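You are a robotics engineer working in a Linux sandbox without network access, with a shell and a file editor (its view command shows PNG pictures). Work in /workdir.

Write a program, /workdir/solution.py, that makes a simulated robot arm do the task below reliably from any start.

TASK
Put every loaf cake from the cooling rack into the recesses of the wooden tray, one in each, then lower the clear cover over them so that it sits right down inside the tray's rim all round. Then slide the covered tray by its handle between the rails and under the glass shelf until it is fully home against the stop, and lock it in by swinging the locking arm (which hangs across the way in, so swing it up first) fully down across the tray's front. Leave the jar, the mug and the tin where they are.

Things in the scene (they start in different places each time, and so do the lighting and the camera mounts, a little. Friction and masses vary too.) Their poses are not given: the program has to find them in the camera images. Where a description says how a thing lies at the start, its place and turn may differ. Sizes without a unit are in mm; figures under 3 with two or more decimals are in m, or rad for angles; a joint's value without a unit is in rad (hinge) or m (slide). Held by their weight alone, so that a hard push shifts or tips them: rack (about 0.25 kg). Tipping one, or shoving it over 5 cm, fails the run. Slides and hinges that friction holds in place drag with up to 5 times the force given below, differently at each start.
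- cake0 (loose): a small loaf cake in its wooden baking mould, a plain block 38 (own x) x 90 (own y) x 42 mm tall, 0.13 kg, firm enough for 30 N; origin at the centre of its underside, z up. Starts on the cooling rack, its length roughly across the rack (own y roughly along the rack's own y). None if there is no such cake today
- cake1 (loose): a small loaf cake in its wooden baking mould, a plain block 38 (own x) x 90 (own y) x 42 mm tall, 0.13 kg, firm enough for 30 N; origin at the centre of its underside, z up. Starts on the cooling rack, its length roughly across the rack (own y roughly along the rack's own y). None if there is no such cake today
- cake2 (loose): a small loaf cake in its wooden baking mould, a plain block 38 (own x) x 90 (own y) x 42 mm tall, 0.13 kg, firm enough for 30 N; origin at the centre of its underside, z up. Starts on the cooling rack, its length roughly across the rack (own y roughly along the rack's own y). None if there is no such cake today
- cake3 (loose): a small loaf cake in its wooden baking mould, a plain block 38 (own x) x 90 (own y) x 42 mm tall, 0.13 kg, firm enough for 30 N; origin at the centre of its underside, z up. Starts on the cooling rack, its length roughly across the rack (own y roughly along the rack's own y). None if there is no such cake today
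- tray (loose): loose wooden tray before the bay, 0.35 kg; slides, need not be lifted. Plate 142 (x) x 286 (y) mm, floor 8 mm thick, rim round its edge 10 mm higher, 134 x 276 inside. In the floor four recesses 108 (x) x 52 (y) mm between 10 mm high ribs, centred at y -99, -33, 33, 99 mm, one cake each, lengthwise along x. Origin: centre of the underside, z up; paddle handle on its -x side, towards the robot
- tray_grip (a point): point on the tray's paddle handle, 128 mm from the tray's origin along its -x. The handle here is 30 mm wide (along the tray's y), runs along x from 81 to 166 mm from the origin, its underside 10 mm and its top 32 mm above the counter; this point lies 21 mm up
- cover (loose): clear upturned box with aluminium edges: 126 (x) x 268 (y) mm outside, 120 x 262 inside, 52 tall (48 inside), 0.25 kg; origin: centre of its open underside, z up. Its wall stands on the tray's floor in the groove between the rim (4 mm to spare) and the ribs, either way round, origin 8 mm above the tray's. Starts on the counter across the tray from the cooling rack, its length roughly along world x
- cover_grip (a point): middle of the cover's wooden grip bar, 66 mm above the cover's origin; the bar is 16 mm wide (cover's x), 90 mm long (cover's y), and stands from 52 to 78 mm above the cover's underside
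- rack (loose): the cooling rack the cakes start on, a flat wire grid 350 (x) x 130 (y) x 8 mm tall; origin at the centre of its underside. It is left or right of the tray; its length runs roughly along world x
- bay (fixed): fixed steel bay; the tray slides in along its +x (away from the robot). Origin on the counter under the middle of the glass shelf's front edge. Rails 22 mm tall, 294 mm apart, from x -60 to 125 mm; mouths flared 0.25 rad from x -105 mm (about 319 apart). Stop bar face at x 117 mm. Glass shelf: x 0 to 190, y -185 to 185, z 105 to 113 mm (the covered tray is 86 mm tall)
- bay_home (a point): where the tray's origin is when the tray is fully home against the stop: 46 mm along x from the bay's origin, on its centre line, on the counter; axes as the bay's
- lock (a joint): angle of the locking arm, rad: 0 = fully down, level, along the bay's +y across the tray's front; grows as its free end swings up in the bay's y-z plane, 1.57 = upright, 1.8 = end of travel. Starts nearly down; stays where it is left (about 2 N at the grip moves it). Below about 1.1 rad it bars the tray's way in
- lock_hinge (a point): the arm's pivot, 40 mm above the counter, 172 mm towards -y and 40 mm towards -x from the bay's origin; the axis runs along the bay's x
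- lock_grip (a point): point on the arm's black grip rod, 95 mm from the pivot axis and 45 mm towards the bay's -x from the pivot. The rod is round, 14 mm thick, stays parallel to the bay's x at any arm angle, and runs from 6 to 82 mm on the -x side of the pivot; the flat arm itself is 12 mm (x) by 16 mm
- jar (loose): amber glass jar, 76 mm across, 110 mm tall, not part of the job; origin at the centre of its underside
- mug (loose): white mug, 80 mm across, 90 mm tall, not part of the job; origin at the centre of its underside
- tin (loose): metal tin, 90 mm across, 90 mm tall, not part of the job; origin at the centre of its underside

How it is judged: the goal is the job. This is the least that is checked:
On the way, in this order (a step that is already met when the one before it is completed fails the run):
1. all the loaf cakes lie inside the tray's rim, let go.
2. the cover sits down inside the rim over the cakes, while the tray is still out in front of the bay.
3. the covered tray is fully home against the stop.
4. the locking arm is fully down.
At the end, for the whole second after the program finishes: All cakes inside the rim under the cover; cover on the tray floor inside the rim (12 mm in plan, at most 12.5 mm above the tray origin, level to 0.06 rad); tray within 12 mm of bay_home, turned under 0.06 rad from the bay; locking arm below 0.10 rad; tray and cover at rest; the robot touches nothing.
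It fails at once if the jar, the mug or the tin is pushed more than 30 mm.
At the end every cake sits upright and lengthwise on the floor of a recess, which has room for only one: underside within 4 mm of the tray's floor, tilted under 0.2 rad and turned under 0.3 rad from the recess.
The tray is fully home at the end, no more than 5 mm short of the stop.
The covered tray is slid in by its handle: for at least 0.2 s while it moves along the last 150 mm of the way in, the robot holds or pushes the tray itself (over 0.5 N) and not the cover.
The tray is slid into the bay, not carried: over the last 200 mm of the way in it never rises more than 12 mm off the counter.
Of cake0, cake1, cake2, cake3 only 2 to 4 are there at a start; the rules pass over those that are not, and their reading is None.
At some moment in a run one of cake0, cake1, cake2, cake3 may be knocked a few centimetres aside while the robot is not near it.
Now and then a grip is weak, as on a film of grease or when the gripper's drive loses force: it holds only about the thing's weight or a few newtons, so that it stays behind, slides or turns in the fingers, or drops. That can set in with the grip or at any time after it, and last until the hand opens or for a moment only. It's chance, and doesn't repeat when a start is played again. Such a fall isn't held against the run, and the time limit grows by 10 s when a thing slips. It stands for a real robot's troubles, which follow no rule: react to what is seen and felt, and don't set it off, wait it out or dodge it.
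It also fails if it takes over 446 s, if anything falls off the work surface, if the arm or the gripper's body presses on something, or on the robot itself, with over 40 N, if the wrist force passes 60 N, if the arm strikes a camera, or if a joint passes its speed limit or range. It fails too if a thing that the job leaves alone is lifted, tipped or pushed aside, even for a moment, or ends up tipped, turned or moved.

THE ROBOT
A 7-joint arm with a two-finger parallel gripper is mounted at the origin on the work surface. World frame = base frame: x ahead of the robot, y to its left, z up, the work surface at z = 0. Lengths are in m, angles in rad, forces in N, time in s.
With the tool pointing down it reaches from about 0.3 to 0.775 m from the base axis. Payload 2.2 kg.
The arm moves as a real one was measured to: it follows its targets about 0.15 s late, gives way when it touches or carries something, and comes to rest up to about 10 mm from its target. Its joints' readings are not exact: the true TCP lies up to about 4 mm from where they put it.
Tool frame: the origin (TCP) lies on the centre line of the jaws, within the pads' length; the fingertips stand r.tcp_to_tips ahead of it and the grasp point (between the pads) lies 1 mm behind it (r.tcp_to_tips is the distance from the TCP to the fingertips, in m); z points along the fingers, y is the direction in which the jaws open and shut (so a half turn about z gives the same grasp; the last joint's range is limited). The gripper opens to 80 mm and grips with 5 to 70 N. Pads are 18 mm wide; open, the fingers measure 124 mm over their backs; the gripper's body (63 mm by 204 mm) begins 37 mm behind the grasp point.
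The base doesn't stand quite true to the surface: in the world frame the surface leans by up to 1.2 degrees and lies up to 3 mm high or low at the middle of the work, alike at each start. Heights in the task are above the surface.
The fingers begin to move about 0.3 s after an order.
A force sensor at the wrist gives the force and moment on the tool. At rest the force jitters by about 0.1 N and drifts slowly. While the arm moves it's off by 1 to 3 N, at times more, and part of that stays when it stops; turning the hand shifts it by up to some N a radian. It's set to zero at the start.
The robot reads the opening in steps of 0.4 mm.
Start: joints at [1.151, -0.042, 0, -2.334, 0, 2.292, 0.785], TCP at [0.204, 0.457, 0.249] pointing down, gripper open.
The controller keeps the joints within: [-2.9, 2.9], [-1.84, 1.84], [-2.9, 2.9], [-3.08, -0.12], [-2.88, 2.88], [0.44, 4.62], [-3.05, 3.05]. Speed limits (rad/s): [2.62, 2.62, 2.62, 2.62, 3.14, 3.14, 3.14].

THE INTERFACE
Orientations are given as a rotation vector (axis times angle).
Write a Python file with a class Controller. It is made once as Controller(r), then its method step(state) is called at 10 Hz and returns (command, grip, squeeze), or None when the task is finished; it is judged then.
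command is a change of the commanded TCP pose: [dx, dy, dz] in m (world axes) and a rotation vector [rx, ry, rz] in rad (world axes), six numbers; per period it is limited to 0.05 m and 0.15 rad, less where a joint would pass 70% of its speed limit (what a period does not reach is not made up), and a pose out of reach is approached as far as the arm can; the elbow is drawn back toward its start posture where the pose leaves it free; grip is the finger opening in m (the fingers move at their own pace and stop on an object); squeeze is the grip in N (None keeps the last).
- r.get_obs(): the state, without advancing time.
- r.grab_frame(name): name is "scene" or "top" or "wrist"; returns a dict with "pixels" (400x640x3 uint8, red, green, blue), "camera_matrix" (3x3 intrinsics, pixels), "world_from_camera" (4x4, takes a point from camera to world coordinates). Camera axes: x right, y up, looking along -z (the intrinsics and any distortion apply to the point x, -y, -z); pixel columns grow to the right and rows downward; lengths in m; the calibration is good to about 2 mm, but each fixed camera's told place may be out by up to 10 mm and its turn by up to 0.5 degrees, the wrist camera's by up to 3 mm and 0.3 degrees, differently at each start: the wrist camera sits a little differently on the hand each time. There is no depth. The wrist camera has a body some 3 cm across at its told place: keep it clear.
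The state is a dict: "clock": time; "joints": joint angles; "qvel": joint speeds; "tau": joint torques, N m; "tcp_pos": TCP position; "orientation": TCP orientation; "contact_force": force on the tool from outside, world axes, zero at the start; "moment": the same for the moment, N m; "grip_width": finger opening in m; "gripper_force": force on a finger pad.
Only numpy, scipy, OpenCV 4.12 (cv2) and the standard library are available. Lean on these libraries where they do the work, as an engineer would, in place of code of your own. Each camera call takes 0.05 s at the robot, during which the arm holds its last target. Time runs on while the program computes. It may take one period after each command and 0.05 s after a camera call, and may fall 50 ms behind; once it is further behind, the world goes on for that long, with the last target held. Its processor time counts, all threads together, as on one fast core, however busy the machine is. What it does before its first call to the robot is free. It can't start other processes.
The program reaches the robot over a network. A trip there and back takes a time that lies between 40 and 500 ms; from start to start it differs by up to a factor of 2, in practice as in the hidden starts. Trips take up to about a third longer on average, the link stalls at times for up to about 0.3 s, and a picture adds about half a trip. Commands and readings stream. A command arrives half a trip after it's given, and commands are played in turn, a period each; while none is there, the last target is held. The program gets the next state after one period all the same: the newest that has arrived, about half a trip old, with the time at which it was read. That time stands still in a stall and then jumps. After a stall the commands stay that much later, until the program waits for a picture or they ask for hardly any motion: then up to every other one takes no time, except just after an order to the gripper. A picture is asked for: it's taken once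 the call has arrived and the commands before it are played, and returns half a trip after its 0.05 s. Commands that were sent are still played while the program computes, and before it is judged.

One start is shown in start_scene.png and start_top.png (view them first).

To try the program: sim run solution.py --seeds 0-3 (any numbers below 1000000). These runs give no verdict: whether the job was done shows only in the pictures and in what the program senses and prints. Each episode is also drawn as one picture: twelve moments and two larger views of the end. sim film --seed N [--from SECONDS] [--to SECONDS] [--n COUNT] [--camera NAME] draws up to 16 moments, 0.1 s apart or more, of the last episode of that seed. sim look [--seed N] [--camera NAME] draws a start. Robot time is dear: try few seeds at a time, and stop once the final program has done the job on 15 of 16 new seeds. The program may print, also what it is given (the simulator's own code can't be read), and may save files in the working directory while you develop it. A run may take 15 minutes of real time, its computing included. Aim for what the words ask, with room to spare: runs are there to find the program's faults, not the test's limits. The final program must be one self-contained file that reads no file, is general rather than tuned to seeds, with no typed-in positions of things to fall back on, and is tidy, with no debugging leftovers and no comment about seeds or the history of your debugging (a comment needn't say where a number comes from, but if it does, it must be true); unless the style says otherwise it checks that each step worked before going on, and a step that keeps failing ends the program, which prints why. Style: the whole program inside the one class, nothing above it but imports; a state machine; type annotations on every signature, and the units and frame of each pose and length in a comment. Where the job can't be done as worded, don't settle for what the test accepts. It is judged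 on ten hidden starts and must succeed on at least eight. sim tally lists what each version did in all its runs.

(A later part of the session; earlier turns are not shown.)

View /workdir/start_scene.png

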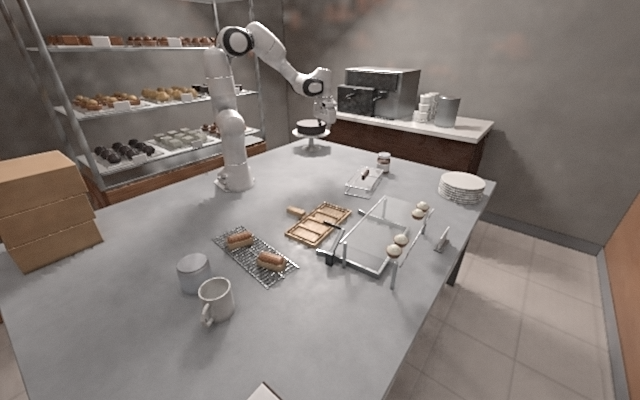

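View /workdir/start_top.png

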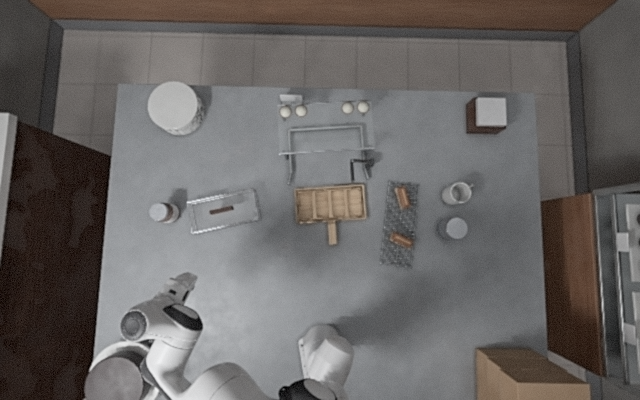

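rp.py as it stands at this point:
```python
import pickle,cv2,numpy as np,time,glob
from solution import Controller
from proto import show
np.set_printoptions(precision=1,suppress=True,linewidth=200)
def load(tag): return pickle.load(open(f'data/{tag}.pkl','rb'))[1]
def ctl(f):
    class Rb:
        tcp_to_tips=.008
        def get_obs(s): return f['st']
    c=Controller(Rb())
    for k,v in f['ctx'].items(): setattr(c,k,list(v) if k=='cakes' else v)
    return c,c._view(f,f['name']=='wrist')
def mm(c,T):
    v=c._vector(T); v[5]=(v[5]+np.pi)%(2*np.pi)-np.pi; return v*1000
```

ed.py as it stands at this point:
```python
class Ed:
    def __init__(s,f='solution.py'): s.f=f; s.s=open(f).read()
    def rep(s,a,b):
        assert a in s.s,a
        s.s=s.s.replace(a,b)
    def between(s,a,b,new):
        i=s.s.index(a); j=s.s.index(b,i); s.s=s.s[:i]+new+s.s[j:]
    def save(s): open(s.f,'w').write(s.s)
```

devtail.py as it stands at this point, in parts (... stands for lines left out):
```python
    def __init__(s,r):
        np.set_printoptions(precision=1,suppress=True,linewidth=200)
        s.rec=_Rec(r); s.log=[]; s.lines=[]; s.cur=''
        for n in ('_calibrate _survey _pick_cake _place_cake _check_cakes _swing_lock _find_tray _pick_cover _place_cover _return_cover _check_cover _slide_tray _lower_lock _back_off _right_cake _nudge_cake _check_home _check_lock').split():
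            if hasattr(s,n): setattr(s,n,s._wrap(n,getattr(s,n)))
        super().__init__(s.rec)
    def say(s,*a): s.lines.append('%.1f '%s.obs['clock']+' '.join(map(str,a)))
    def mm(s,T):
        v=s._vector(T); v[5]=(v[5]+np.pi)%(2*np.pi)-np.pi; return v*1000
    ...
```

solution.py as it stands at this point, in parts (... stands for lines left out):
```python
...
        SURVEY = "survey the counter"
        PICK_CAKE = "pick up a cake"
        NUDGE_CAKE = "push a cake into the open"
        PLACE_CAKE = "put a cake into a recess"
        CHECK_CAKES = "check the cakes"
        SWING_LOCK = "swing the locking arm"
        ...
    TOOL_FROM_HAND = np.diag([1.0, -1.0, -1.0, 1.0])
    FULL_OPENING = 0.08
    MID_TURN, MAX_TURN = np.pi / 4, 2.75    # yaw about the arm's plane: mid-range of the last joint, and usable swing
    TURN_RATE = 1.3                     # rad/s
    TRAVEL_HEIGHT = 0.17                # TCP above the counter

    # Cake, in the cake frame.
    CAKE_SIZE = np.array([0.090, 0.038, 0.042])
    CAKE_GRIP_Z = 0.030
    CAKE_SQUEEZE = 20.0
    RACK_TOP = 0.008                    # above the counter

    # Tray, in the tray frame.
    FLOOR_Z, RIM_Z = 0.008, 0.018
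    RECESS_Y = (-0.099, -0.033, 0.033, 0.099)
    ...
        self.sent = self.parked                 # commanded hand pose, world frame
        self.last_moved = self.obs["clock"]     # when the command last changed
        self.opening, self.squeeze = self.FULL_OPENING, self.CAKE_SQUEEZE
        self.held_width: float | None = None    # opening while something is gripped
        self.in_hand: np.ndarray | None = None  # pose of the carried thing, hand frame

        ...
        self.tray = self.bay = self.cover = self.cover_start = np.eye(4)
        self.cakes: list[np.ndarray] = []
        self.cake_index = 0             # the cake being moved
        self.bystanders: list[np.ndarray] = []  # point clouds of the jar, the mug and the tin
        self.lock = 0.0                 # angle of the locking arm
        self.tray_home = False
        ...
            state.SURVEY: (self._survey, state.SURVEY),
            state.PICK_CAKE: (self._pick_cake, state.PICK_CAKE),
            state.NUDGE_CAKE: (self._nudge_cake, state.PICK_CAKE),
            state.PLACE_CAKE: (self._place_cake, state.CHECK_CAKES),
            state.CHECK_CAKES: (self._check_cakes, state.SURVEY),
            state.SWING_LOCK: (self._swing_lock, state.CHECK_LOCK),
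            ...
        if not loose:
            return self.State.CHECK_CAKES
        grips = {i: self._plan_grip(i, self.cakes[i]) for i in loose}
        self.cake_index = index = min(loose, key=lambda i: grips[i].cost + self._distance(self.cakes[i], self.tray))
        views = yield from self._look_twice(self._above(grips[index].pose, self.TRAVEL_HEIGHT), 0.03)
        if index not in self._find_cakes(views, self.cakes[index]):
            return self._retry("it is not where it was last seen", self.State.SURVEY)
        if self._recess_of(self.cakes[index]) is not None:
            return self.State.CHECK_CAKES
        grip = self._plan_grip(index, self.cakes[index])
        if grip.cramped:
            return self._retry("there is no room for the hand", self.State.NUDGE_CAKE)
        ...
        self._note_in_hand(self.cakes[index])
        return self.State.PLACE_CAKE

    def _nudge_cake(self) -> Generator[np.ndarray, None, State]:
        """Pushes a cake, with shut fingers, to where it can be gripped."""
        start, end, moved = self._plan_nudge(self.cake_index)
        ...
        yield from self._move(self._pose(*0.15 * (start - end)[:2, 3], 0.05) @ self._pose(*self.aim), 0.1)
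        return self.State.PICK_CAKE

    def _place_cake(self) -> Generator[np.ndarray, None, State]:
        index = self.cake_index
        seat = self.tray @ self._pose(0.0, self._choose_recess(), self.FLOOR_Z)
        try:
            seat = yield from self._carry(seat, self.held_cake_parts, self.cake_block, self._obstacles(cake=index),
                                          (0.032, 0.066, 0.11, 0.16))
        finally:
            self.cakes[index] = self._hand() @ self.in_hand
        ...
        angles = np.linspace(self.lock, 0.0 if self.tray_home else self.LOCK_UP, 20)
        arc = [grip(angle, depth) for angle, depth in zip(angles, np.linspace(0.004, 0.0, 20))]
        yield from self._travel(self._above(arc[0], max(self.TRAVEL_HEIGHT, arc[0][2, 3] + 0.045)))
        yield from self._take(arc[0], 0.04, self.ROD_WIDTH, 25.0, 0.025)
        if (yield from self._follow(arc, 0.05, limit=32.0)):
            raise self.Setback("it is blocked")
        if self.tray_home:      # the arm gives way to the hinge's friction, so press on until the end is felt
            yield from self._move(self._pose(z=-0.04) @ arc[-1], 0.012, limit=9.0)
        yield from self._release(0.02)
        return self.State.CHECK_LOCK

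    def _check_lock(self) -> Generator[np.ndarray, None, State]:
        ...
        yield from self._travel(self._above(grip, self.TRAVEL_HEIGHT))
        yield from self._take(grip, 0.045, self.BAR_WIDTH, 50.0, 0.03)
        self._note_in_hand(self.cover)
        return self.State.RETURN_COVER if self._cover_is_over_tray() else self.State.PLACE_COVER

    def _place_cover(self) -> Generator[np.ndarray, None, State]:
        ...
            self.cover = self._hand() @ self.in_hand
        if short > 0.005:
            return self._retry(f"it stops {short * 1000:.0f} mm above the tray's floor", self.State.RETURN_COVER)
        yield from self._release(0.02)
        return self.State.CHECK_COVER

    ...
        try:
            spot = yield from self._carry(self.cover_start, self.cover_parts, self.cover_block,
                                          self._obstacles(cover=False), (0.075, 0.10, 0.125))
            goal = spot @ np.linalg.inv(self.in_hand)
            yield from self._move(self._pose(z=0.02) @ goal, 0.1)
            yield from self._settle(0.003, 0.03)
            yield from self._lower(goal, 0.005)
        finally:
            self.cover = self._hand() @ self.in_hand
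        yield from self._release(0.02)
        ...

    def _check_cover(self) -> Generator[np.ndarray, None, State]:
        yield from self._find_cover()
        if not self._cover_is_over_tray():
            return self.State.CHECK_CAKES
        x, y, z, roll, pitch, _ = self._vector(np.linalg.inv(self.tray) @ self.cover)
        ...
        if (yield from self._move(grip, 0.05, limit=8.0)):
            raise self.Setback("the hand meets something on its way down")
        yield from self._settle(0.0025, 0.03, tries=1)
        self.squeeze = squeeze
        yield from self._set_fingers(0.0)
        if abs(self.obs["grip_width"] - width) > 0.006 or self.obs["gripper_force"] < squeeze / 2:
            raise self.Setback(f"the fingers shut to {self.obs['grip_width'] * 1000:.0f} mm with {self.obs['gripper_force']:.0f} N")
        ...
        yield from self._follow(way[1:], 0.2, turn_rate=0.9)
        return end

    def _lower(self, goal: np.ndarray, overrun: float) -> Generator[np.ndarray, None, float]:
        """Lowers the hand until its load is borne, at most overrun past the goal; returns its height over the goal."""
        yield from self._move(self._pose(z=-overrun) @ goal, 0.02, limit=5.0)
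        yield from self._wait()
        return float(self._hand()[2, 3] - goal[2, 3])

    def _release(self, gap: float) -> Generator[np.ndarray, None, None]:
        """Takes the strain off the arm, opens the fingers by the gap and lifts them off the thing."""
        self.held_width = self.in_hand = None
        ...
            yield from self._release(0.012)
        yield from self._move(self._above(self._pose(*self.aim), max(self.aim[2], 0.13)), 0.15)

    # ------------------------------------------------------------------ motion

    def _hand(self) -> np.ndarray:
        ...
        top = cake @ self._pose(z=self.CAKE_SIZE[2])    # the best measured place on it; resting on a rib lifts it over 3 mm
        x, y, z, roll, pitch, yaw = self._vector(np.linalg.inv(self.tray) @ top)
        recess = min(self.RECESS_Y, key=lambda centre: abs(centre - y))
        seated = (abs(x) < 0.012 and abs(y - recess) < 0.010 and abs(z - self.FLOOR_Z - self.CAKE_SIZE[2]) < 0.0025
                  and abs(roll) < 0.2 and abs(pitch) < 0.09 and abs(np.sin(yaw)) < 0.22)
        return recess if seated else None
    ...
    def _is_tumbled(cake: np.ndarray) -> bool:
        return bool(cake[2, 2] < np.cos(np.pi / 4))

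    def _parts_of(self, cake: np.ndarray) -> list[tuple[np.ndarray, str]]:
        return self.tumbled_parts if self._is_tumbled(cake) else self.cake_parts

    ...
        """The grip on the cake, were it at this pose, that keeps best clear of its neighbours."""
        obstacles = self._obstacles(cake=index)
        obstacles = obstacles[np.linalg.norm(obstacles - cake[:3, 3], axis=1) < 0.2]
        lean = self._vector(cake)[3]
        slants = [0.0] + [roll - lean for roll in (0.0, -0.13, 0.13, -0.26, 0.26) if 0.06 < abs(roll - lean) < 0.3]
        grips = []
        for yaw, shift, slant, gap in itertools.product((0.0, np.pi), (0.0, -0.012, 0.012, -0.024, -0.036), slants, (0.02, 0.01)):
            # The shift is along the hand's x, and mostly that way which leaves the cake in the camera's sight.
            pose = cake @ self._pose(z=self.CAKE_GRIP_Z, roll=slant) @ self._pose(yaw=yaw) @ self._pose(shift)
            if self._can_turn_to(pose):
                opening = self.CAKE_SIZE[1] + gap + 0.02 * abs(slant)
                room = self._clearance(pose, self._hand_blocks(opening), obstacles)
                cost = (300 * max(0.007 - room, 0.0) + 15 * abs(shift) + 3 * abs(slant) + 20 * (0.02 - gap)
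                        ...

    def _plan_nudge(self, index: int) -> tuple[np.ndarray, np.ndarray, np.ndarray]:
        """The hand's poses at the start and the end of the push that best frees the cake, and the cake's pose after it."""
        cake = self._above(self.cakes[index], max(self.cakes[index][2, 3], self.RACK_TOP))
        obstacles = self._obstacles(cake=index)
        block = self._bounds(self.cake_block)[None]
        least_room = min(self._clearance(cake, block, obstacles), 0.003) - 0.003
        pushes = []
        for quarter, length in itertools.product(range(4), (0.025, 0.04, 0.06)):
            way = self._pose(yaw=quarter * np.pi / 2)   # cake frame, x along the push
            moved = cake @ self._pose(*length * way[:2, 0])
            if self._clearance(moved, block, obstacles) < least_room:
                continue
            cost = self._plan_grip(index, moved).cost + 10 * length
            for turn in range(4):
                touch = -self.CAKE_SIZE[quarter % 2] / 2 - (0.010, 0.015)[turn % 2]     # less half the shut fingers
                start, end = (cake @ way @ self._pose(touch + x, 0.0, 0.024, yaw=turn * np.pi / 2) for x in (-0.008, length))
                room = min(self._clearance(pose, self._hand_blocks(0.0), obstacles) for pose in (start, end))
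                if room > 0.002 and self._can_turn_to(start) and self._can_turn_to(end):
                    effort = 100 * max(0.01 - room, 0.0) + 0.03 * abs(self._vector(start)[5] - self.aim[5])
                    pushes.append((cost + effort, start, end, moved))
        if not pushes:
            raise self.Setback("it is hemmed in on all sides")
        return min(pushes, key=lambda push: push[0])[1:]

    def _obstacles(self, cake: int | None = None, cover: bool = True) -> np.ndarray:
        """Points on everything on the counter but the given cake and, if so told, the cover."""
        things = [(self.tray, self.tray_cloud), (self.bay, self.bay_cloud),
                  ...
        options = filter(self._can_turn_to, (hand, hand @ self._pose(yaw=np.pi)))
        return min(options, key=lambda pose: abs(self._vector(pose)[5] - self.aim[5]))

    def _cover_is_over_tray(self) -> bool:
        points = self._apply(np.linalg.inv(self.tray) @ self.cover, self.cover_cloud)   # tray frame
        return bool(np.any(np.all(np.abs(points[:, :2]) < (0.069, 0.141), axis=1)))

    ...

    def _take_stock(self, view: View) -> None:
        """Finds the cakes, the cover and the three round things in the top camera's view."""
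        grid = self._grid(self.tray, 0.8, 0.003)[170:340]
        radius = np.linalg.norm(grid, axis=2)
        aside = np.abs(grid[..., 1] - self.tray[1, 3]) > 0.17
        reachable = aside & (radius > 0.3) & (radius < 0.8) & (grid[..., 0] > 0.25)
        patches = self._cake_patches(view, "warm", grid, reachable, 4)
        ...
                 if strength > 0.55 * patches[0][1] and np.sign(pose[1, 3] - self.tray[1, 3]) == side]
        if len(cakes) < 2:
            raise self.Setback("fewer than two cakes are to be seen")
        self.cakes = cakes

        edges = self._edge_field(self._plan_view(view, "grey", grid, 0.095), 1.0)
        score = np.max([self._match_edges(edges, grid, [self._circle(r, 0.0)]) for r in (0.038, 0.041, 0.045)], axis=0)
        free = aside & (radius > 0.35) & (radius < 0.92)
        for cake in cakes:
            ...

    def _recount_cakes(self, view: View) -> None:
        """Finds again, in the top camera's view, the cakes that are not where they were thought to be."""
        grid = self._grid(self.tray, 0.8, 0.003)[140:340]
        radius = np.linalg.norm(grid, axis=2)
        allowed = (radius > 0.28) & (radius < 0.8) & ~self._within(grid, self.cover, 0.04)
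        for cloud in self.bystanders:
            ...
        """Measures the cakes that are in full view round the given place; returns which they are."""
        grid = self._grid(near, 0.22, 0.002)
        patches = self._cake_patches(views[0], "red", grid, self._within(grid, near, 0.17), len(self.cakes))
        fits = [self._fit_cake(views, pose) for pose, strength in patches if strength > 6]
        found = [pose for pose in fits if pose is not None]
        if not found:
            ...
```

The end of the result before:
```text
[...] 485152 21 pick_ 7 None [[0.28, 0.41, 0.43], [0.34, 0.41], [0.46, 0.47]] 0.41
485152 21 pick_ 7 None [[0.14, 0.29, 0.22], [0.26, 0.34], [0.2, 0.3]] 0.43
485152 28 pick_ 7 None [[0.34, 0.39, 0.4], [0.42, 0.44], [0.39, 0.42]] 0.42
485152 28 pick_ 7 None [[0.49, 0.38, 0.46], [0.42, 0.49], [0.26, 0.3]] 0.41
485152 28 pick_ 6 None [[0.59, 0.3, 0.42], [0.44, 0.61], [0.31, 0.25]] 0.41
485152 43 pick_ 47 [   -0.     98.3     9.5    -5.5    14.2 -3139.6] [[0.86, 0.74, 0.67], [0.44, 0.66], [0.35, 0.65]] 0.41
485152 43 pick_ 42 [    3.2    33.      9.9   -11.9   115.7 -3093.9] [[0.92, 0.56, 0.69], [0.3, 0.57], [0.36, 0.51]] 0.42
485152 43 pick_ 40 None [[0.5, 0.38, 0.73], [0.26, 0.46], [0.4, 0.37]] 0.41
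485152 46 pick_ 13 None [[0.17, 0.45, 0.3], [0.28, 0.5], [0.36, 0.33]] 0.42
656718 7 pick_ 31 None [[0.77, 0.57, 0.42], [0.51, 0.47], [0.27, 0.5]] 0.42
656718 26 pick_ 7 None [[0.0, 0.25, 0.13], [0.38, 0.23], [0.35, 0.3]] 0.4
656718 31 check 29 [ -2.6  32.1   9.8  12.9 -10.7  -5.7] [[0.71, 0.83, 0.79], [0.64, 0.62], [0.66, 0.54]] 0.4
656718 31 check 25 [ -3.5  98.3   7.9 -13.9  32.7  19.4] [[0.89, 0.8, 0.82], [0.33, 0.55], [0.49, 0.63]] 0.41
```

```bash
cd /workdir && cat > t11.py <<'E'
from rp import *
import sys,re
for tag in sys.argv[1:]:
  F=load(tag); out=[]
  for i in range(len(F)-1):
    f,g=F[i],F[i+1]
    if f.get('cur') in('_pick_cake','_check_cakes') and g.get('cur')==f['cur'] and g['st']['clock']-f['st']['clock']<2.3 and f['name']=='wrist' and abs(f['st']['tcp_pos'][2]-g['st']['tcp_pos'][2])<.02:
        c,v=ctl(f); c.obs=g['st']; w=c._view(g,True)
        near=c.tray if f['cur']=='_check_cakes' else c._pose(*f['st']['tcp_pos'])
        grid=c._grid(near,.22,.002)
        o=c._peaks; rec=[]
        def spy(*a):
            r=o(*a); rec.append(r[0][1]); return r
        for p,s in c._cake_patches(v,'red',grid,c._within(grid,near,.17),len(c.cakes)):
            if s>9:
                c._peaks=spy; rec.clear(); c._search_strip([v,w],p,0.025,"red",(0.040,0.007),0.034,np.arange(0.0,0.025,0.006))
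                out.append('%d/%.2f'%(s,max(rec)/s))
  print(tag,*out)
E
python3 t11.py 694106 485152 656718 658341 563096 557126 256475
```

```text
694106 37/0.88 34/0.98 18/1.71 18/1.75 17/1.71 18/1.74 17/1.82 18/1.70 18/1.74
485152 40/0.84 39/0.71 39/0.99 41/0.80 44/0.06 42/0.94 45/0.77 44/0.85 50/0.98 40/0.93 46/0.77 45/0.93 43/0.87 44/0.94 50/0.93 46/0.77 46/0.93 43/0.87 46/0.97 42/0.81 41/0.90 40/0.87 46/0.78 42/0.80 41/0.86 40/0.02 47/0.92 44/0.85 44/0.81 13/1.63 50/0.90 47/0.80 46/0.97 44/0.87
656718 30/1.06 26/1.18 26/1.15 26/1.07 27/1.16 26/1.15 29/1.03 26/1.25 29/1.17 31/1.24 29/1.30 28/0.99 24/1.16 28/1.04 28/1.38 26/1.26
658341 32/1.06 32/1.15 28/1.17 32/1.12 20/1.47 29/1.16 28/1.09 26/1.24 24/1.44 30/1.01 28/1.11 27/1.23 32/1.08 30/1.00 28/1.09 28/1.13 28/1.22 28/1.00 27/1.16 26/1.15 26/1.20
563096 29/1.48 28/1.25 26/1.05 19/1.56 27/0.66 24/1.40 21/1.21 21/1.57 31/1.16 26/0.97 25/1.35 23/1.15 21/1.72 26/1.03 27/1.60 24/1.09 22/1.36 20/1.62 29/1.48 26/1.38 20/1.62 20/1.26
557126
256475
```

```bash
cd /workdir && cat > e3.py <<'E'
from ed import Ed
e=Ed()
e.rep('''        PLACE_CAKE = "put''','''        RETURN_CAKE = "put a tumbled cake back on the rack"
        RIGHT_CAKE = "turn a tumbled cake upright"
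        PLACE_CAKE = "put''')
e.rep('''            state.PLACE_CAKE: (''','''            state.RETURN_CAKE: (self._return_cake, state.PICK_CAKE),
            state.RIGHT_CAKE: (self._right_cake, state.PICK_CAKE),
            state.PLACE_CAKE: (''')
e.rep('''    RACK_TOP = 0.008                    # above the counter
''','''    RACK_TOP = 0.008                    # above the counter
    CAKE_LIFTS = (0.032, 0.066, 0.11, 0.16)     # heights of its underside above the counter at which it may be carried
''')
e.rep('''        self.held_width: float | None = None ''','''        self.approach: float | None = None      # opening with which the present grip was taken
        self.held_width: float | None = None ''')
e.rep('''        self.bystanders: list''','''        self.rack_spots: list[np.ndarray] = []  # places on the rack, along the row that the cakes started in
        self.bystanders: list''')
e.rep('''        self.cake_index = index = min(loose, key=lambda i: grips[i].cost + self._distance(self.cakes[i], self.tray))
''','''
        def order(i: int) -> tuple[bool, float]:
            """A tumbled cake that is not in the tray's way waits until the rack is clear."""
            can_wait = self._is_tumbled(self.cakes[i]) and not self._is_over_tray(self.cakes[i], self.cake_cloud)
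            return can_wait, grips[i].cost + self._distance(self.cakes[i], self.tray)

        self.cake_index = index = min(loose, key=order)
''')
e.between('''        if self._recess_of(self.cakes[index]) is not None:
            return self.State.CHECK_CAKES
        grip =''','    def _nudge_cake','''        cake = self.cakes[index]
        if self._recess_of(cake) is not None:
            return self.State.CHECK_CAKES
        grip = self._plan_grip(index, cake)
        if grip.cramped:
            return self._retry("there is no room for the hand", self.State.NUDGE_CAKE)

        yield from self._travel(self._above(grip.pose, self.TRAVEL_HEIGHT))
        yield from self._move(grip.pose @ self._pose(z=0.045))
        yield from self._wait(0.3)
        seen, fit = self._fit_pose([self._picture()], cake, self._parts_of(cake), self.SMALL_SPREAD, (5, 3, 2.5))
        if fit.matched[:2].mean() < 0.5 or self._distance(seen, cake) > 0.005:
            raise self.Setback("it has moved")
        yield from self._take(grip.pose, grip.opening, self.CAKE_GRIP_WIDTH, self.CAKE_SQUEEZE, 0.035)
        self._note_in_hand(self._base_of(cake))
        return self.State.RETURN_CAKE if self._is_tumbled(cake) else self.State.PLACE_CAKE

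''')
e.rep('''    CAKE_SQUEEZE = 20.0
''','''    CAKE_GRIP_WIDTH = 0.040             # between its width and its height, as it may lie on its side
    CAKE_SQUEEZE = 20.0
''')
e.rep('''    def _place_cake(self)''','''    def _return_cake(self) -> Generator[np.ndarray, None, State]:
        """Lays the held cake, still on its side, where there is most room to turn it."""
        index = self.cake_index
        spot, has_room = self._plan_righting(index)
        parts = [(self._apply(self.on_side, points), cue) for points, cue in self.tumbled_parts]
        try:
            spot = yield from self._carry(spot, parts, self.cake_block, self._obstacles(cake=index), self.CAKE_LIFTS)
            yield from self._set_down(spot @ np.linalg.inv(self.in_hand))
        finally:
            self.cakes[index] = self._hand() @ self.in_hand @ self.on_side
        yield from self._release(0.02)
        return self.State.RIGHT_CAKE if has_room else self._retry("there is no room to turn it", self.State.PICK_CAKE)

    def _right_cake(self) -> Generator[np.ndarray, None, State]:
        """The jaws do not span a cake's length, so it is pitched onto its end, gripped the other way and pitched down."""
        spot, _ = self._plan_righting(self.cake_index)
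        low, first, second = self._righting_grips(spot)
        if self.cakes[self.cake_index][:3, 2] @ low[:3, 1] < 0:     # its top has to come to face the second grip's +x
            first, second = second, first
        for start, end in ((low, first), (second, low)):
            yield from self._travel(self._above(start, self.TRAVEL_HEIGHT))
            yield from self._move(start @ self._pose(z=0.06), 0.15, self.PITCH_RATE)
            yield from self._take(start, 0.068, self.CAKE_GRIP_WIDTH, self.CAKE_SQUEEZE, 0.04)
            yield from self._follow(self._swing(start, end), 0.08, self.PITCH_RATE)
            yield from self._set_down(end)
            yield from self._release(0.025)
            yield from self._move(self._above(end, self.TRAVEL_HEIGHT), 0.15, self.PITCH_RATE)
        self.cakes[self.cake_index] = spot
        return self.State.PICK_CAKE

    def _place_cake(self)''')
e.rep('''self._obstacles(cake=index),
                                          (0.032, 0.066, 0.11, 0.16))''','''self._obstacles(cake=index), self.CAKE_LIFTS)''')
e.rep('''    TURN_RATE = 1.3                     # rad/s
''','''    TURN_RATE, PITCH_RATE = 1.3, 0.45   # rad/s: with the hand upright, and as it leans far over
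''')
e.rep('''            goal = spot @ np.linalg.inv(self.in_hand)
            yield from self._move(self._pose(z=0.02) @ goal, 0.1)
            yield from self._settle(0.003, 0.03)
            yield from self._lower(goal, 0.005)
''','''            yield from self._set_down(spot @ np.linalg.inv(self.in_hand))
''')
e.rep('''    def _lower(self, goal''','''    def _set_down(self, goal: np.ndarray) -> Generator[np.ndarray, None, None]:
        """Stands the held thing on a flat place, with the hand at the goal pose."""
        yield from self._move(self._pose(z=0.015) @ goal, 0.1)
        yield from self._settle(0.003, 0.03)
        if (yield from self._lower(goal, 0.005)) > 0.008:
            raise self.Setback("something is in the way under it")

    def _lower(self, goal''')
e.rep('''        self.squeeze = squeeze
        yield from self._set_fingers(0.0)''','''        self.approach, self.squeeze = opening, squeeze
        yield from self._set_fingers(0.0)''')
e.between('    def _release(self','    # ------------------------------------------------------------------ motion','''    def _let_go(self, opening: float) -> Generator[np.ndarray, None, None]:
        """Takes the strain off the arm and opens the fingers."""
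        self.held_width = self.in_hand = self.approach = None
        self._relax()
        yield from self._wait(0.2)
        yield from self._set_fingers(opening)

    def _release(self, gap: float) -> Generator[np.ndarray, None, None]:
        """Lets go, opening the fingers by the gap, and lifts them off the thing."""
        yield from self._let_go(min(self.obs["grip_width"] + gap, self.FULL_OPENING))
        yield from self._move(self._pose(z=0.035) @ self._pose(*self.aim), 0.1)

    def _back_off(self) -> Generator[np.ndarray, None, None]:
        """After a setback: sets down what is still carried, lets go and lifts the hand clear, feeling for a snag."""
        carrying = self.in_hand is not None and self._grip_holds()
        if self.held_width is not None:
            self.held_width = None
            self._relax()
        yield from self._wait()
        if carrying:
            drop = (self._hand() @ self.in_hand)[2, 3]
            yield from self._lower(self._pose(z=-drop) @ self._hand(), 0.0)
        if self.approach is not None:
            yield from self._let_go(self.approach)
        clear = self._pose(z=max(0.14 - self.aim[2], 0.0)) @ self._pose(*self.aim)
        if (yield from self._move(clear, 0.035, limit=10.0)):
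            yield from self._let_go(self.FULL_OPENING)
            yield from self._move(clear, 0.035, limit=20.0)

''')
e.rep('yield from self._take(arc[0], 0.04, self.ROD_WIDTH','yield from self._take(arc[0], 0.056, self.ROD_WIDTH')
e.rep('''        yield from self._release(0.02)
        return self.State.CHECK_LOCK''','''        yield from self._release(0.04)
        return self.State.CHECK_LOCK''')
e.rep('''        return self.State.RETURN_COVER if self._cover_is_over_tray() else''','''        return self.State.RETURN_COVER if self._is_over_tray(self.cover, self.cover_cloud) else''')
e.rep('if not self._cover_is_over_tray():','if not self._is_over_tray(self.cover, self.cover_cloud):')
e.rep('''    def _cover_is_over_tray(self) -> bool:
        points = self._apply(np.linalg.inv(self.tray) @ self.cover, self.cover_cloud)   # tray frame''','''    def _is_over_tray(self, pose: np.ndarray, cloud: np.ndarray) -> bool:
        points = self._apply(np.linalg.inv(self.tray) @ pose, cloud)    # tray frame''')
e.rep('abs(z - self.FLOOR_Z - self.CAKE_SIZE[2]) < 0.0025','abs(z - self.FLOOR_Z - self.CAKE_SIZE[2]) < 0.0032')
e.rep('''    def _parts_of(''','''    def _base_of(self, cake: np.ndarray) -> np.ndarray:
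        """Frame of the face that the cake rests on: origin at its centre, z up, x along its length."""
        sides = [cake @ self._pose(yaw=yaw) @ np.linalg.inv(self.on_side) for yaw in (0.0, np.pi)]
        return max([cake] + sides, key=lambda face: face[2, 2])

    def _parts_of(''')
e.rep('''        lean = self._vector(cake)[3]
''','''        base, width = self._base_of(cake), self.CAKE_SIZE[2 if self._is_tumbled(cake) else 1]
        lean = self._vector(base)[3]
''')
e.rep('pose = cake @ self._pose(z=self.CAKE_GRIP_Z, roll=slant)','pose = base @ self._pose(z=self.CAKE_GRIP_Z, roll=slant)')
e.rep('opening = self.CAKE_SIZE[1] + gap','opening = width + gap')
e.rep('''        cake = self._above(self.cakes[index], max(self.cakes[index][2, 3], self.RACK_TOP))
''','''        base = self._base_of(self.cakes[index])
        posture = np.linalg.inv(base) @ self.cakes[index]
        base = self._above(base, max(base[2, 3], self.RACK_TOP))
''')
e.rep('least_room = min(self._clearance(cake, block','least_room = min(self._clearance(base, block')
e.rep('moved = cake @ self._pose(*length','moved = base @ self._pose(*length')
e.rep('self._plan_grip(index, moved).cost','self._plan_grip(index, moved @ posture).cost')
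e.rep('start, end = (cake @ way','start, end = (base @ way')
e.rep('pushes.append((cost + effort, start, end, moved))','pushes.append((cost + effort, start, end, moved @ posture))')
e.rep('''    def _obstacles(self''','''    def _plan_righting(self, index: int) -> tuple[np.ndarray, bool]:
        """The best pose on the rack at which to turn the cake, and whether the hand has room for that there."""
        obstacles, blocks = self._obstacles(cake=index), self._hand_blocks(0.068)
        options = []
        for place, side in itertools.product(self.rack_spots, (1, -1)):
            # The hand pitches across the arm's plane, as the wrist then keeps away from its limits.
            spot = self._pose(*place[:3, 3], yaw=np.arctan2(place[1, 3], place[0, 3]) + side * np.pi / 2)
            low, *highs = self._righting_grips(spot)
            ways = [np.linspace(*map(self._vector, self._swing(low, high)), 5) for high in highs]
            room = min(self._clearance(pose, blocks, obstacles) for pose in [low, *highs, *(self._pose(*v) for v in np.vstack(ways))])
            room_to_lay = self._clearance(spot, self._bounds(self.cake_block)[None], obstacles)
            strain = abs(np.linalg.norm(place[:2, 3]) - 0.56) + (0.08 if side < 0 else 0.0)
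            options.append((100 * max(0.025 - room_to_lay, 0.0) + 30 * max(0.01 - room, 0.0) + strain, spot, room > 0.0))
        return min(options, key=lambda option: option[0])[1:]

    def _righting_grips(self, spot: np.ndarray) -> list[np.ndarray]:
        """Hand poses, pitched by 45 degrees: on the cake lying at the spot, and two ways round on it standing on end."""
        outwards = np.arctan2(spot[1, 3], spot[0, 3])
        highs = [self._pose(*spot[:3, 3], yaw=outwards + yaw) @ self._pose(0.002, 0.0, 0.065, pitch=np.pi / 4)
                 for yaw in (-np.pi / 4, np.pi / 4)]
        return [spot @ self._pose(-0.020, 0.0, 0.022, pitch=-np.pi / 4)] + highs

    def _swing(self, start: np.ndarray, end: np.ndarray) -> list[np.ndarray]:
        """The two hand poses, raised so that a cake held near one end can be pitched between them."""
        return [self._pose(z=self.RACK_TOP + 0.09 - pose[2, 3]) @ pose for pose in (start, end)]

    def _obstacles(self''')
e.rep('''        self.cakes = cakes
''','''        self.cakes = cakes
        row = sorted((cake[:3, 3] for cake in cakes), key=lambda place: place[0])
        self.rack_spots = [self._pose(*place) for place in np.linspace(row[0], row[-1], 7)]
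''')
e.rep('if strength > 6]','if strength > 10]')
e.rep('''        grid = self._grid(self.tray, 0.8, 0.003)[170:340]
''','''        grid = self._grid(self.tray, 0.8, 0.003)
        grid = grid[np.abs(grid[:, 0, 0] - self.tray[0, 3] + 0.035) < 0.255]
''')
e.rep('''        grid = self._grid(self.tray, 0.8, 0.003)[140:340]
''','''        grid = self._grid(self.tray, 0.8, 0.003)
        grid = grid[np.abs(grid[:, 0, 0] - self.tray[0, 3] + 0.08) < 0.3]
''')
e.save()
d=Ed('devtail.py')
d.rep("_right_cake _nudge","_right_cake _return_cake _nudge")
d.rep("    def say(s,*a): s.lines.append('%.1f '%s.obs['clock']+' '.join(map(str,a)))","""    def tag(s): return '%06d'%(int(abs(s.rec.frames[0]['world_from_camera'][0,3])*1e8)%1000000)
    def say(s,*a):
        s.lines.append('%.1f '%s.obs['clock']+' '.join(map(str,a)))
        if s.rec.frames:
            with open('data/%s.txt'%s.tag(),'w') as f: f.write('\\n'.join(s.lines)+'\\n')""")
d.save()
E
python3 e3.py && source injf.sh && inj 13 "[('_place_cake','y',0.15,0.5,0.006),('_swing_lock','t',1.0,0.8,0.012),('_swing_lock','t',1.8,0.8,0.012)]"
```

```text
seed 13: stopped at 446.01 s: out of time (446.01 s, 16.57 s of it while the program computed)
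  peaks (forces smoothed over 0.04 s; joint_speed as a share of its limit): {'wrist_N': 14.68, 'joint_speed': 0.6}
  printed:
    INJECT 27.5 _place_cake y 0.15
    34 s: trouble trying to put a cake into a recess: it slipped out of the fingers
    37 s: trouble trying to check the cakes: the last one moved does not sit in a recess
    40 s: trouble trying to pick up a cake: it is not where it was last seen
    129 s: trouble trying to turn a tumbled cake upright: something is in the way under it
    134 s: trouble trying to pick up a cake: it is not where it was last seen
    INJECT 208.1 _swing_lock t 1.0
    256 s: trouble trying to check the cover: it is not down inside the rim
    321 s: trouble trying to check the cover: it is not down inside the rim
    387 s: trouble trying to check the cover: it is not down inside the rim
    TAG 694106 cakes [-1.7 99.1  8.2 10.7 23.5 51.3] [ -5.  -98.6   9.4  -4.6  -5.3  -1.6] cover [   0.3  -16.     8.3   -5.1   -2.  1615.1] tray [-187.8  -54.3   -1.    -0.    -0.    90. ] lock 1.554
seed 13 drawn, picture: /workdir/pics/film_14_13.png
1 run
```

View /workdir/pics/film_14_13.png

```bash
cd /workdir && grep -v 'fit#' data/694106.txt | cut -c1-200 | sed -n 1,170p
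```

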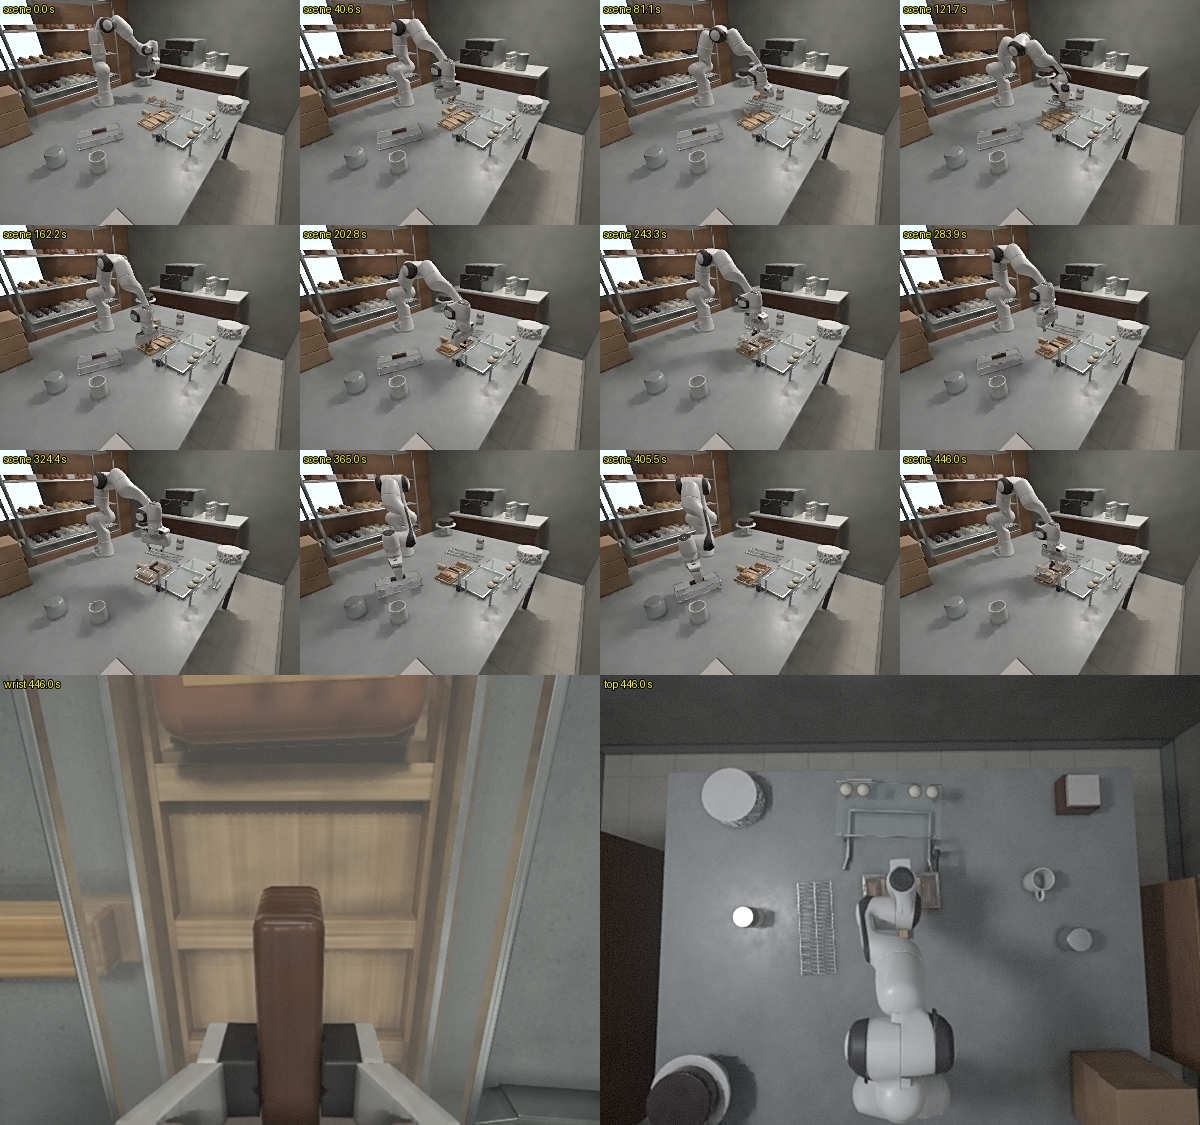

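```text
0.0 == _calibrate
12.6 lag 0.69 ground [ 0.   0.  -1.3 19.3 -6.6 -0. ] fix [-1.5  0.7 -0.  -3.4  0.5  0.2] top [-8.7 -5.6] tray [ 557.3   63.4    0.     0.     0.  -111.1] bay [762.4  44.    0.8   0.    0.  -40.3] rel 
12.6 == _survey
12.6 [-277.2  220.6    8.     0.     0.  1711.1] [-146.6  241.2    8.     0.     0.  1951.1]
12.6 == _pick_cake
22.7   settle 1.7s [-0.5 -0.7  0.5  0.4  0.8 -0.2]
24.3   settle 0.1s [-0.1  0.3  0.3  1.1 -3.   0.3]
25.3 == _place_cake
26.9   in hand [ -0.8   0.  -30.4  -3.5  18.4   2.2]
28.8 SETBACK it slipped out of the fingers
28.8 == _back_off
33.8 == _check_cakes
37.0 [-275.9  221.3    7.5  -31.7   14.9 1703.5] [ -41.7   -2.2   63.7    5.5   27.  2754.7]
37.0 == _pick_cake
40.4 == _survey
42.8 [-275.9  221.3    7.5  -31.7   14.9 1703.5] [-160.    88.5    7.9    0.     0.  1713.3]
42.8 == _pick_cake
54.8   settle 3.8s [-0.1 -0.5  0.4 -0.7  2.1  0.7]
56.4   settle 0.1s [ 1.  -1.2 -0.2 -0.4  6.3 -3.1]
57.5 == _return_cake
59.0   in hand [ -1.    2.6 -33.3  11.3  63.9 -40.4]
63.4   settle 3.1s [  1.6  -1.3   0.4 -12.6   0.4  23.3]
66.0   lowered 3.3 [-0.5 -0.   4.8] [  9.5 -13.6   0.2  -6.6   2.6  63.7]
67.8 == _right_cake
75.1   settle 3.9s [ 0.2 -0.8 -0.3  5.2 -7.6 -5.2]
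76.8   settle 0.1s [ 1.8 -1.3 -0.7 13.3 -8.2 -7. ]
90.4   settle 5.0s [-0.3 -0.1  1.1  3.7 10.5  0.9]
92.3   lowered -1.3 [ 0.4 -0.1  0.1] [ -1.8  -1.6   3.7 -14.2  30.4 -12.7]
105.8   settle 4.9s [ 0.9  1.1 -1.8  1.2  6.6  0.1]
108.3   settle 0.9s [ 2.2  0.9 -1.9 -9.5  7.  -5.8]
122.0   settle 7.4s [ 0.1 -1.  -1.5  8.4 -0.1 -5.2]
123.6   lowered 12.9 [-0.2 -0.9  2. ] [  6.9 -15.1  -0.5 -66.8   2.5  82.9]
123.6 SETBACK something is in the way under it
123.6 == _back_off
129.5 == _pick_cake
133.5 == _survey
135.7 [-276.5  289.6    7.9   -0.     0.  1633.3] [-114.9  169.1    7.9    0.     0.  2433.3]
135.7 == _pick_cake
148.0   settle 4.6s [-0.2 -0.8  0.3  3.5 -0.2  0.1]
150.8   settle 1.3s [ 0.7 -0.6  0.4  6.2  4.7 -0. ]
151.9 == _place_cake
153.5   in hand [  0.6  -0.1 -29.9  -5.8   7.2   1.9]
156.6   in hand [  0.8   0.  -30.   -0.6   4.5  -3.1]
160.1   settle 3.2s [-0.1 -0.3  0.2 -1.9 -0.6 -3.6]
162.0   lowered 3.8 [-0.2 -0.1 -0.4] [-6.   0.2  6.8 -1.1  0.9 -5.4]
163.8 == _check_cakes
167.3 [-267.   308.     8.1   -0.     0.  1603.4] [   -3.8  -104.4     8.2    23.9     5.4 -3133.7]
167.3 == _pick_cake
178.2   settle 3.3s [  0.6   0.7  -0.9  -3.7  -4.1 -13.3]
180.7   settle 1.0s [ -0.1   1.5   0.    1.5   3.  -14.5]
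181.9 == _place_cake
183.4   in hand [ -1.2   0.2 -31.2  -1.3   7.7   4. ]
186.7   in hand [ -0.9   0.2 -30.7   0.7  11.4   8.8]
190.8   settle 3.9s [ -0.4   1.7  -0.7  -1.2 -10.1   5.4]
192.8   lowered 1.7 [-0.3  0.2  1.2] [ -4.2   0.6   4.7   3.  -23.5   1.2]
195.2 == _check_cakes
198.7 [ -0.7  95.5   9.2   3.4 -17.1  33.4] [   -4.7  -104.1     9.1    65.4    -0.8 -3138.2]
198.7 == _swing_lock
203.5   settle 2.6s [-0.7 -0.1  0.3 -8.4 -3.1 -5. ]
205.7   settle 0.9s [-2.7  0.6  1.3 -4.5  0.4 -3.7]
212.3 == _check_lock
216.0 tray in bay [-203.7  -11.4   -0.8    0.    -0.   -27.9] lock 1.554
216.0 == _check_cakes
219.6 [-1.5 95.   9.6 -0.5  3.2 44.6] [   -4.3  -103.2     7.9    31.      3.4 -3138.2]
219.6 == _pick_cover
230.7   settle 4.0s [-0.2 -0.3  0.2  4.2 -0.4  0. ]
233.0   settle 0.9s [-0.7  1.   1.1  0.6  7.3  1.6]
234.2 == _place_cover
235.9   in hand [ -0.9   0.3 -68.4   1.3  -0.8  -1.2]
241.1   in hand [ -1.1   0.3 -68.3   0.4   1.4   0.3]
244.8   settle 2.7s [ 0.8  1.4 -1.2  1.7 -5.5  3.7]
245.4   in hand [ -1.1   0.2 -68.3   0.3   1.5   0.2]
249.2   settle 2.3s [ 0.6  0.3 -1.2  0.4 -0.4 -1.6]
251.1   lowered 0.0 [-0.5 -0.   2. ] [-1.4  0.1  3.  -2.9 -0.7 -1.7]
252.9 == _check_cover
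256.3 cover [   1.7  -15.8    8.1   -3.    -1.5 1614.8]
256.3 == _pick_cover
264.2   settle 2.5s [  1.3   0.5  -2.    2.7 -10.   -4.5]
266.6   settle 0.9s [-1.3  0.6  1.6  0.2 -8.  -5.2]
267.8 == _return_cover
269.5   in hand [ -1.9   0.1 -68.8  -1.3  12.5   3.1]
276.9   settle 4.3s [-0.8 -0.6  0.3  4.   3.9  0. ]
278.8   lowered 1.3 [-0.3 -0.   0.6] [-4.2  3.2  6.3  2.   7.8  0.6]
280.7 == _check_cakes
285.1 [-1.3 96.5  8.6 -5.4  9.9 46.5] [  -4.7 -100.5    8.8   -2.9   -3.3    7.3]
285.1 == _pick_cover
295.4   settle 3.4s [-0.5  0.2 -0.3  4.5 -5.2 -3.6]
297.7   settle 0.9s [-0.4  1.3  1.1  0.2  3.6 -0.1]
299.0 == _place_cover
300.7   in hand [ -1.3   0.3 -68.5   0.7   0.8  -0.7]
305.7   in hand [ -1.5   0.3 -68.3   0.4   3.2   0.7]
309.6   settle 3.0s [ 1.3  1.7 -1.9  1.8 -7.6  2.8]
310.2   in hand [ -1.6   0.3 -68.3   0.6   3.3   0.5]
314.1   settle 2.4s [ 0.7  0.3 -0.7  0.9 -1.1 -2.7]
315.9   lowered 0.3 [-0.8  0.   2.4] [-0.8  0.2  3.3 -2.4 -0.9 -2.7]
317.8 == _check_cover
321.2 cover [   1.7  -15.9    8.4   -2.7   -3.4 1613.5]
321.2 == _pick_cover
329.2   settle 2.5s [ 1.5  0.7 -2.1  2.3 -9.7 -4.1]
331.4   settle 0.8s [-1.   0.5  2.1 -4.2 -7.4 -4.9]
332.7 == _return_cover
334.4   in hand [ -1.9   0.3 -68.7   1.2  12.2   3.2]
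342.3   settle 4.4s [-0.1 -0.1  0.3  3.3  3.8  0.6]
344.2   lowered 1.2 [0.3 0.3 0.2] [-4.1  3.3  6.2  0.9  5.8  0.4]
346.1 == _check_cakes
350.4 [-1.6 98.2  8.1  8.5 11.9 47. ] [ -5.  -99.1   9.4   4.8   1.   -0.7]
350.4 == _pick_cover
360.4   settle 3.3s [-0.4  0.2 -0.3  4.3 -5.4 -3.2]
362.7   settle 0.9s [-0.4  1.3  1.1  0.2  3.3  0. ]
364.0 == _place_cover
365.6   in hand [ -1.3   0.3 -68.4   0.9   0.8  -0.8]
370.6   in hand [ -1.5   0.3 -68.3   0.8   2.9   0.5]
374.4   settle 2.9s [ 1.8  1.8 -2.4  1.6 -8.1  2.7]
375.0   in hand [ -1.5   0.3 -68.3   0.7   3.2   0.2]
379.5   settle 3.0s [ 0.4  0.1 -0.7  0.4 -0.6 -2.7]
381.3   lowered 0.3 [-0.8 -0.1  2.1] [-1.3  0.1  3.3 -2.8 -0.2 -2.6]
383.4 == _check_cover
386.7 cover [   0.3  -16.     8.3   -5.1   -2.  1615.1]
386.7 == _pick_cover
395.2   settle 3.1s [ 0.   0.6  0.6 -0.3 -9.5 -6.6]
397.6   settle 1.1s [-1.5  0.5  1.1 -1.7 -1.  -0.2]
398.8 == _return_cover
400.4   in hand [ -1.5   0.3 -68.5   0.7   5.5   0.5]
408.5   settle 4.8s [-0.1 -0.1  0.3  3.4  4.1  0.6]
410.4   lowered 1.2 [-0.4 -0.1 -0. ] [-4.1  3.3  6.2  1.2  5.8  0.4]
412.5 == _check_cakes
416.9 [-1.7 99.1  8.2 10.7 23.5 51.3] [ -5.  -98.6   9.4  -4.6  -5.3  -1.6]
416.9 == _pick_cover
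426.9   settle 3.4s [-0.5  0.1 -0.2  4.4 -5.6 -3.7]
429.2   settle 0.9s [-0.4  1.2  1.1  0.1  3.  -0.4]
430.4 == _place_cover
432.0   in hand [ -1.1   0.3 -68.4   0.8   1.6  -0.9]
437.0   in hand [ -1.4   0.3 -68.3   0.7   3.9   0.5]
441.8   settle 3.9s [ 0.8  0.1 -0.5  5.7 -1.1 -1.1]
442.4   in hand [ -1.4   0.3 -68.3   0.3   4.5   0.3]
445.7   settle 1.7s [-0.2  0.   1.  -1.2  2.  -0.9]
```

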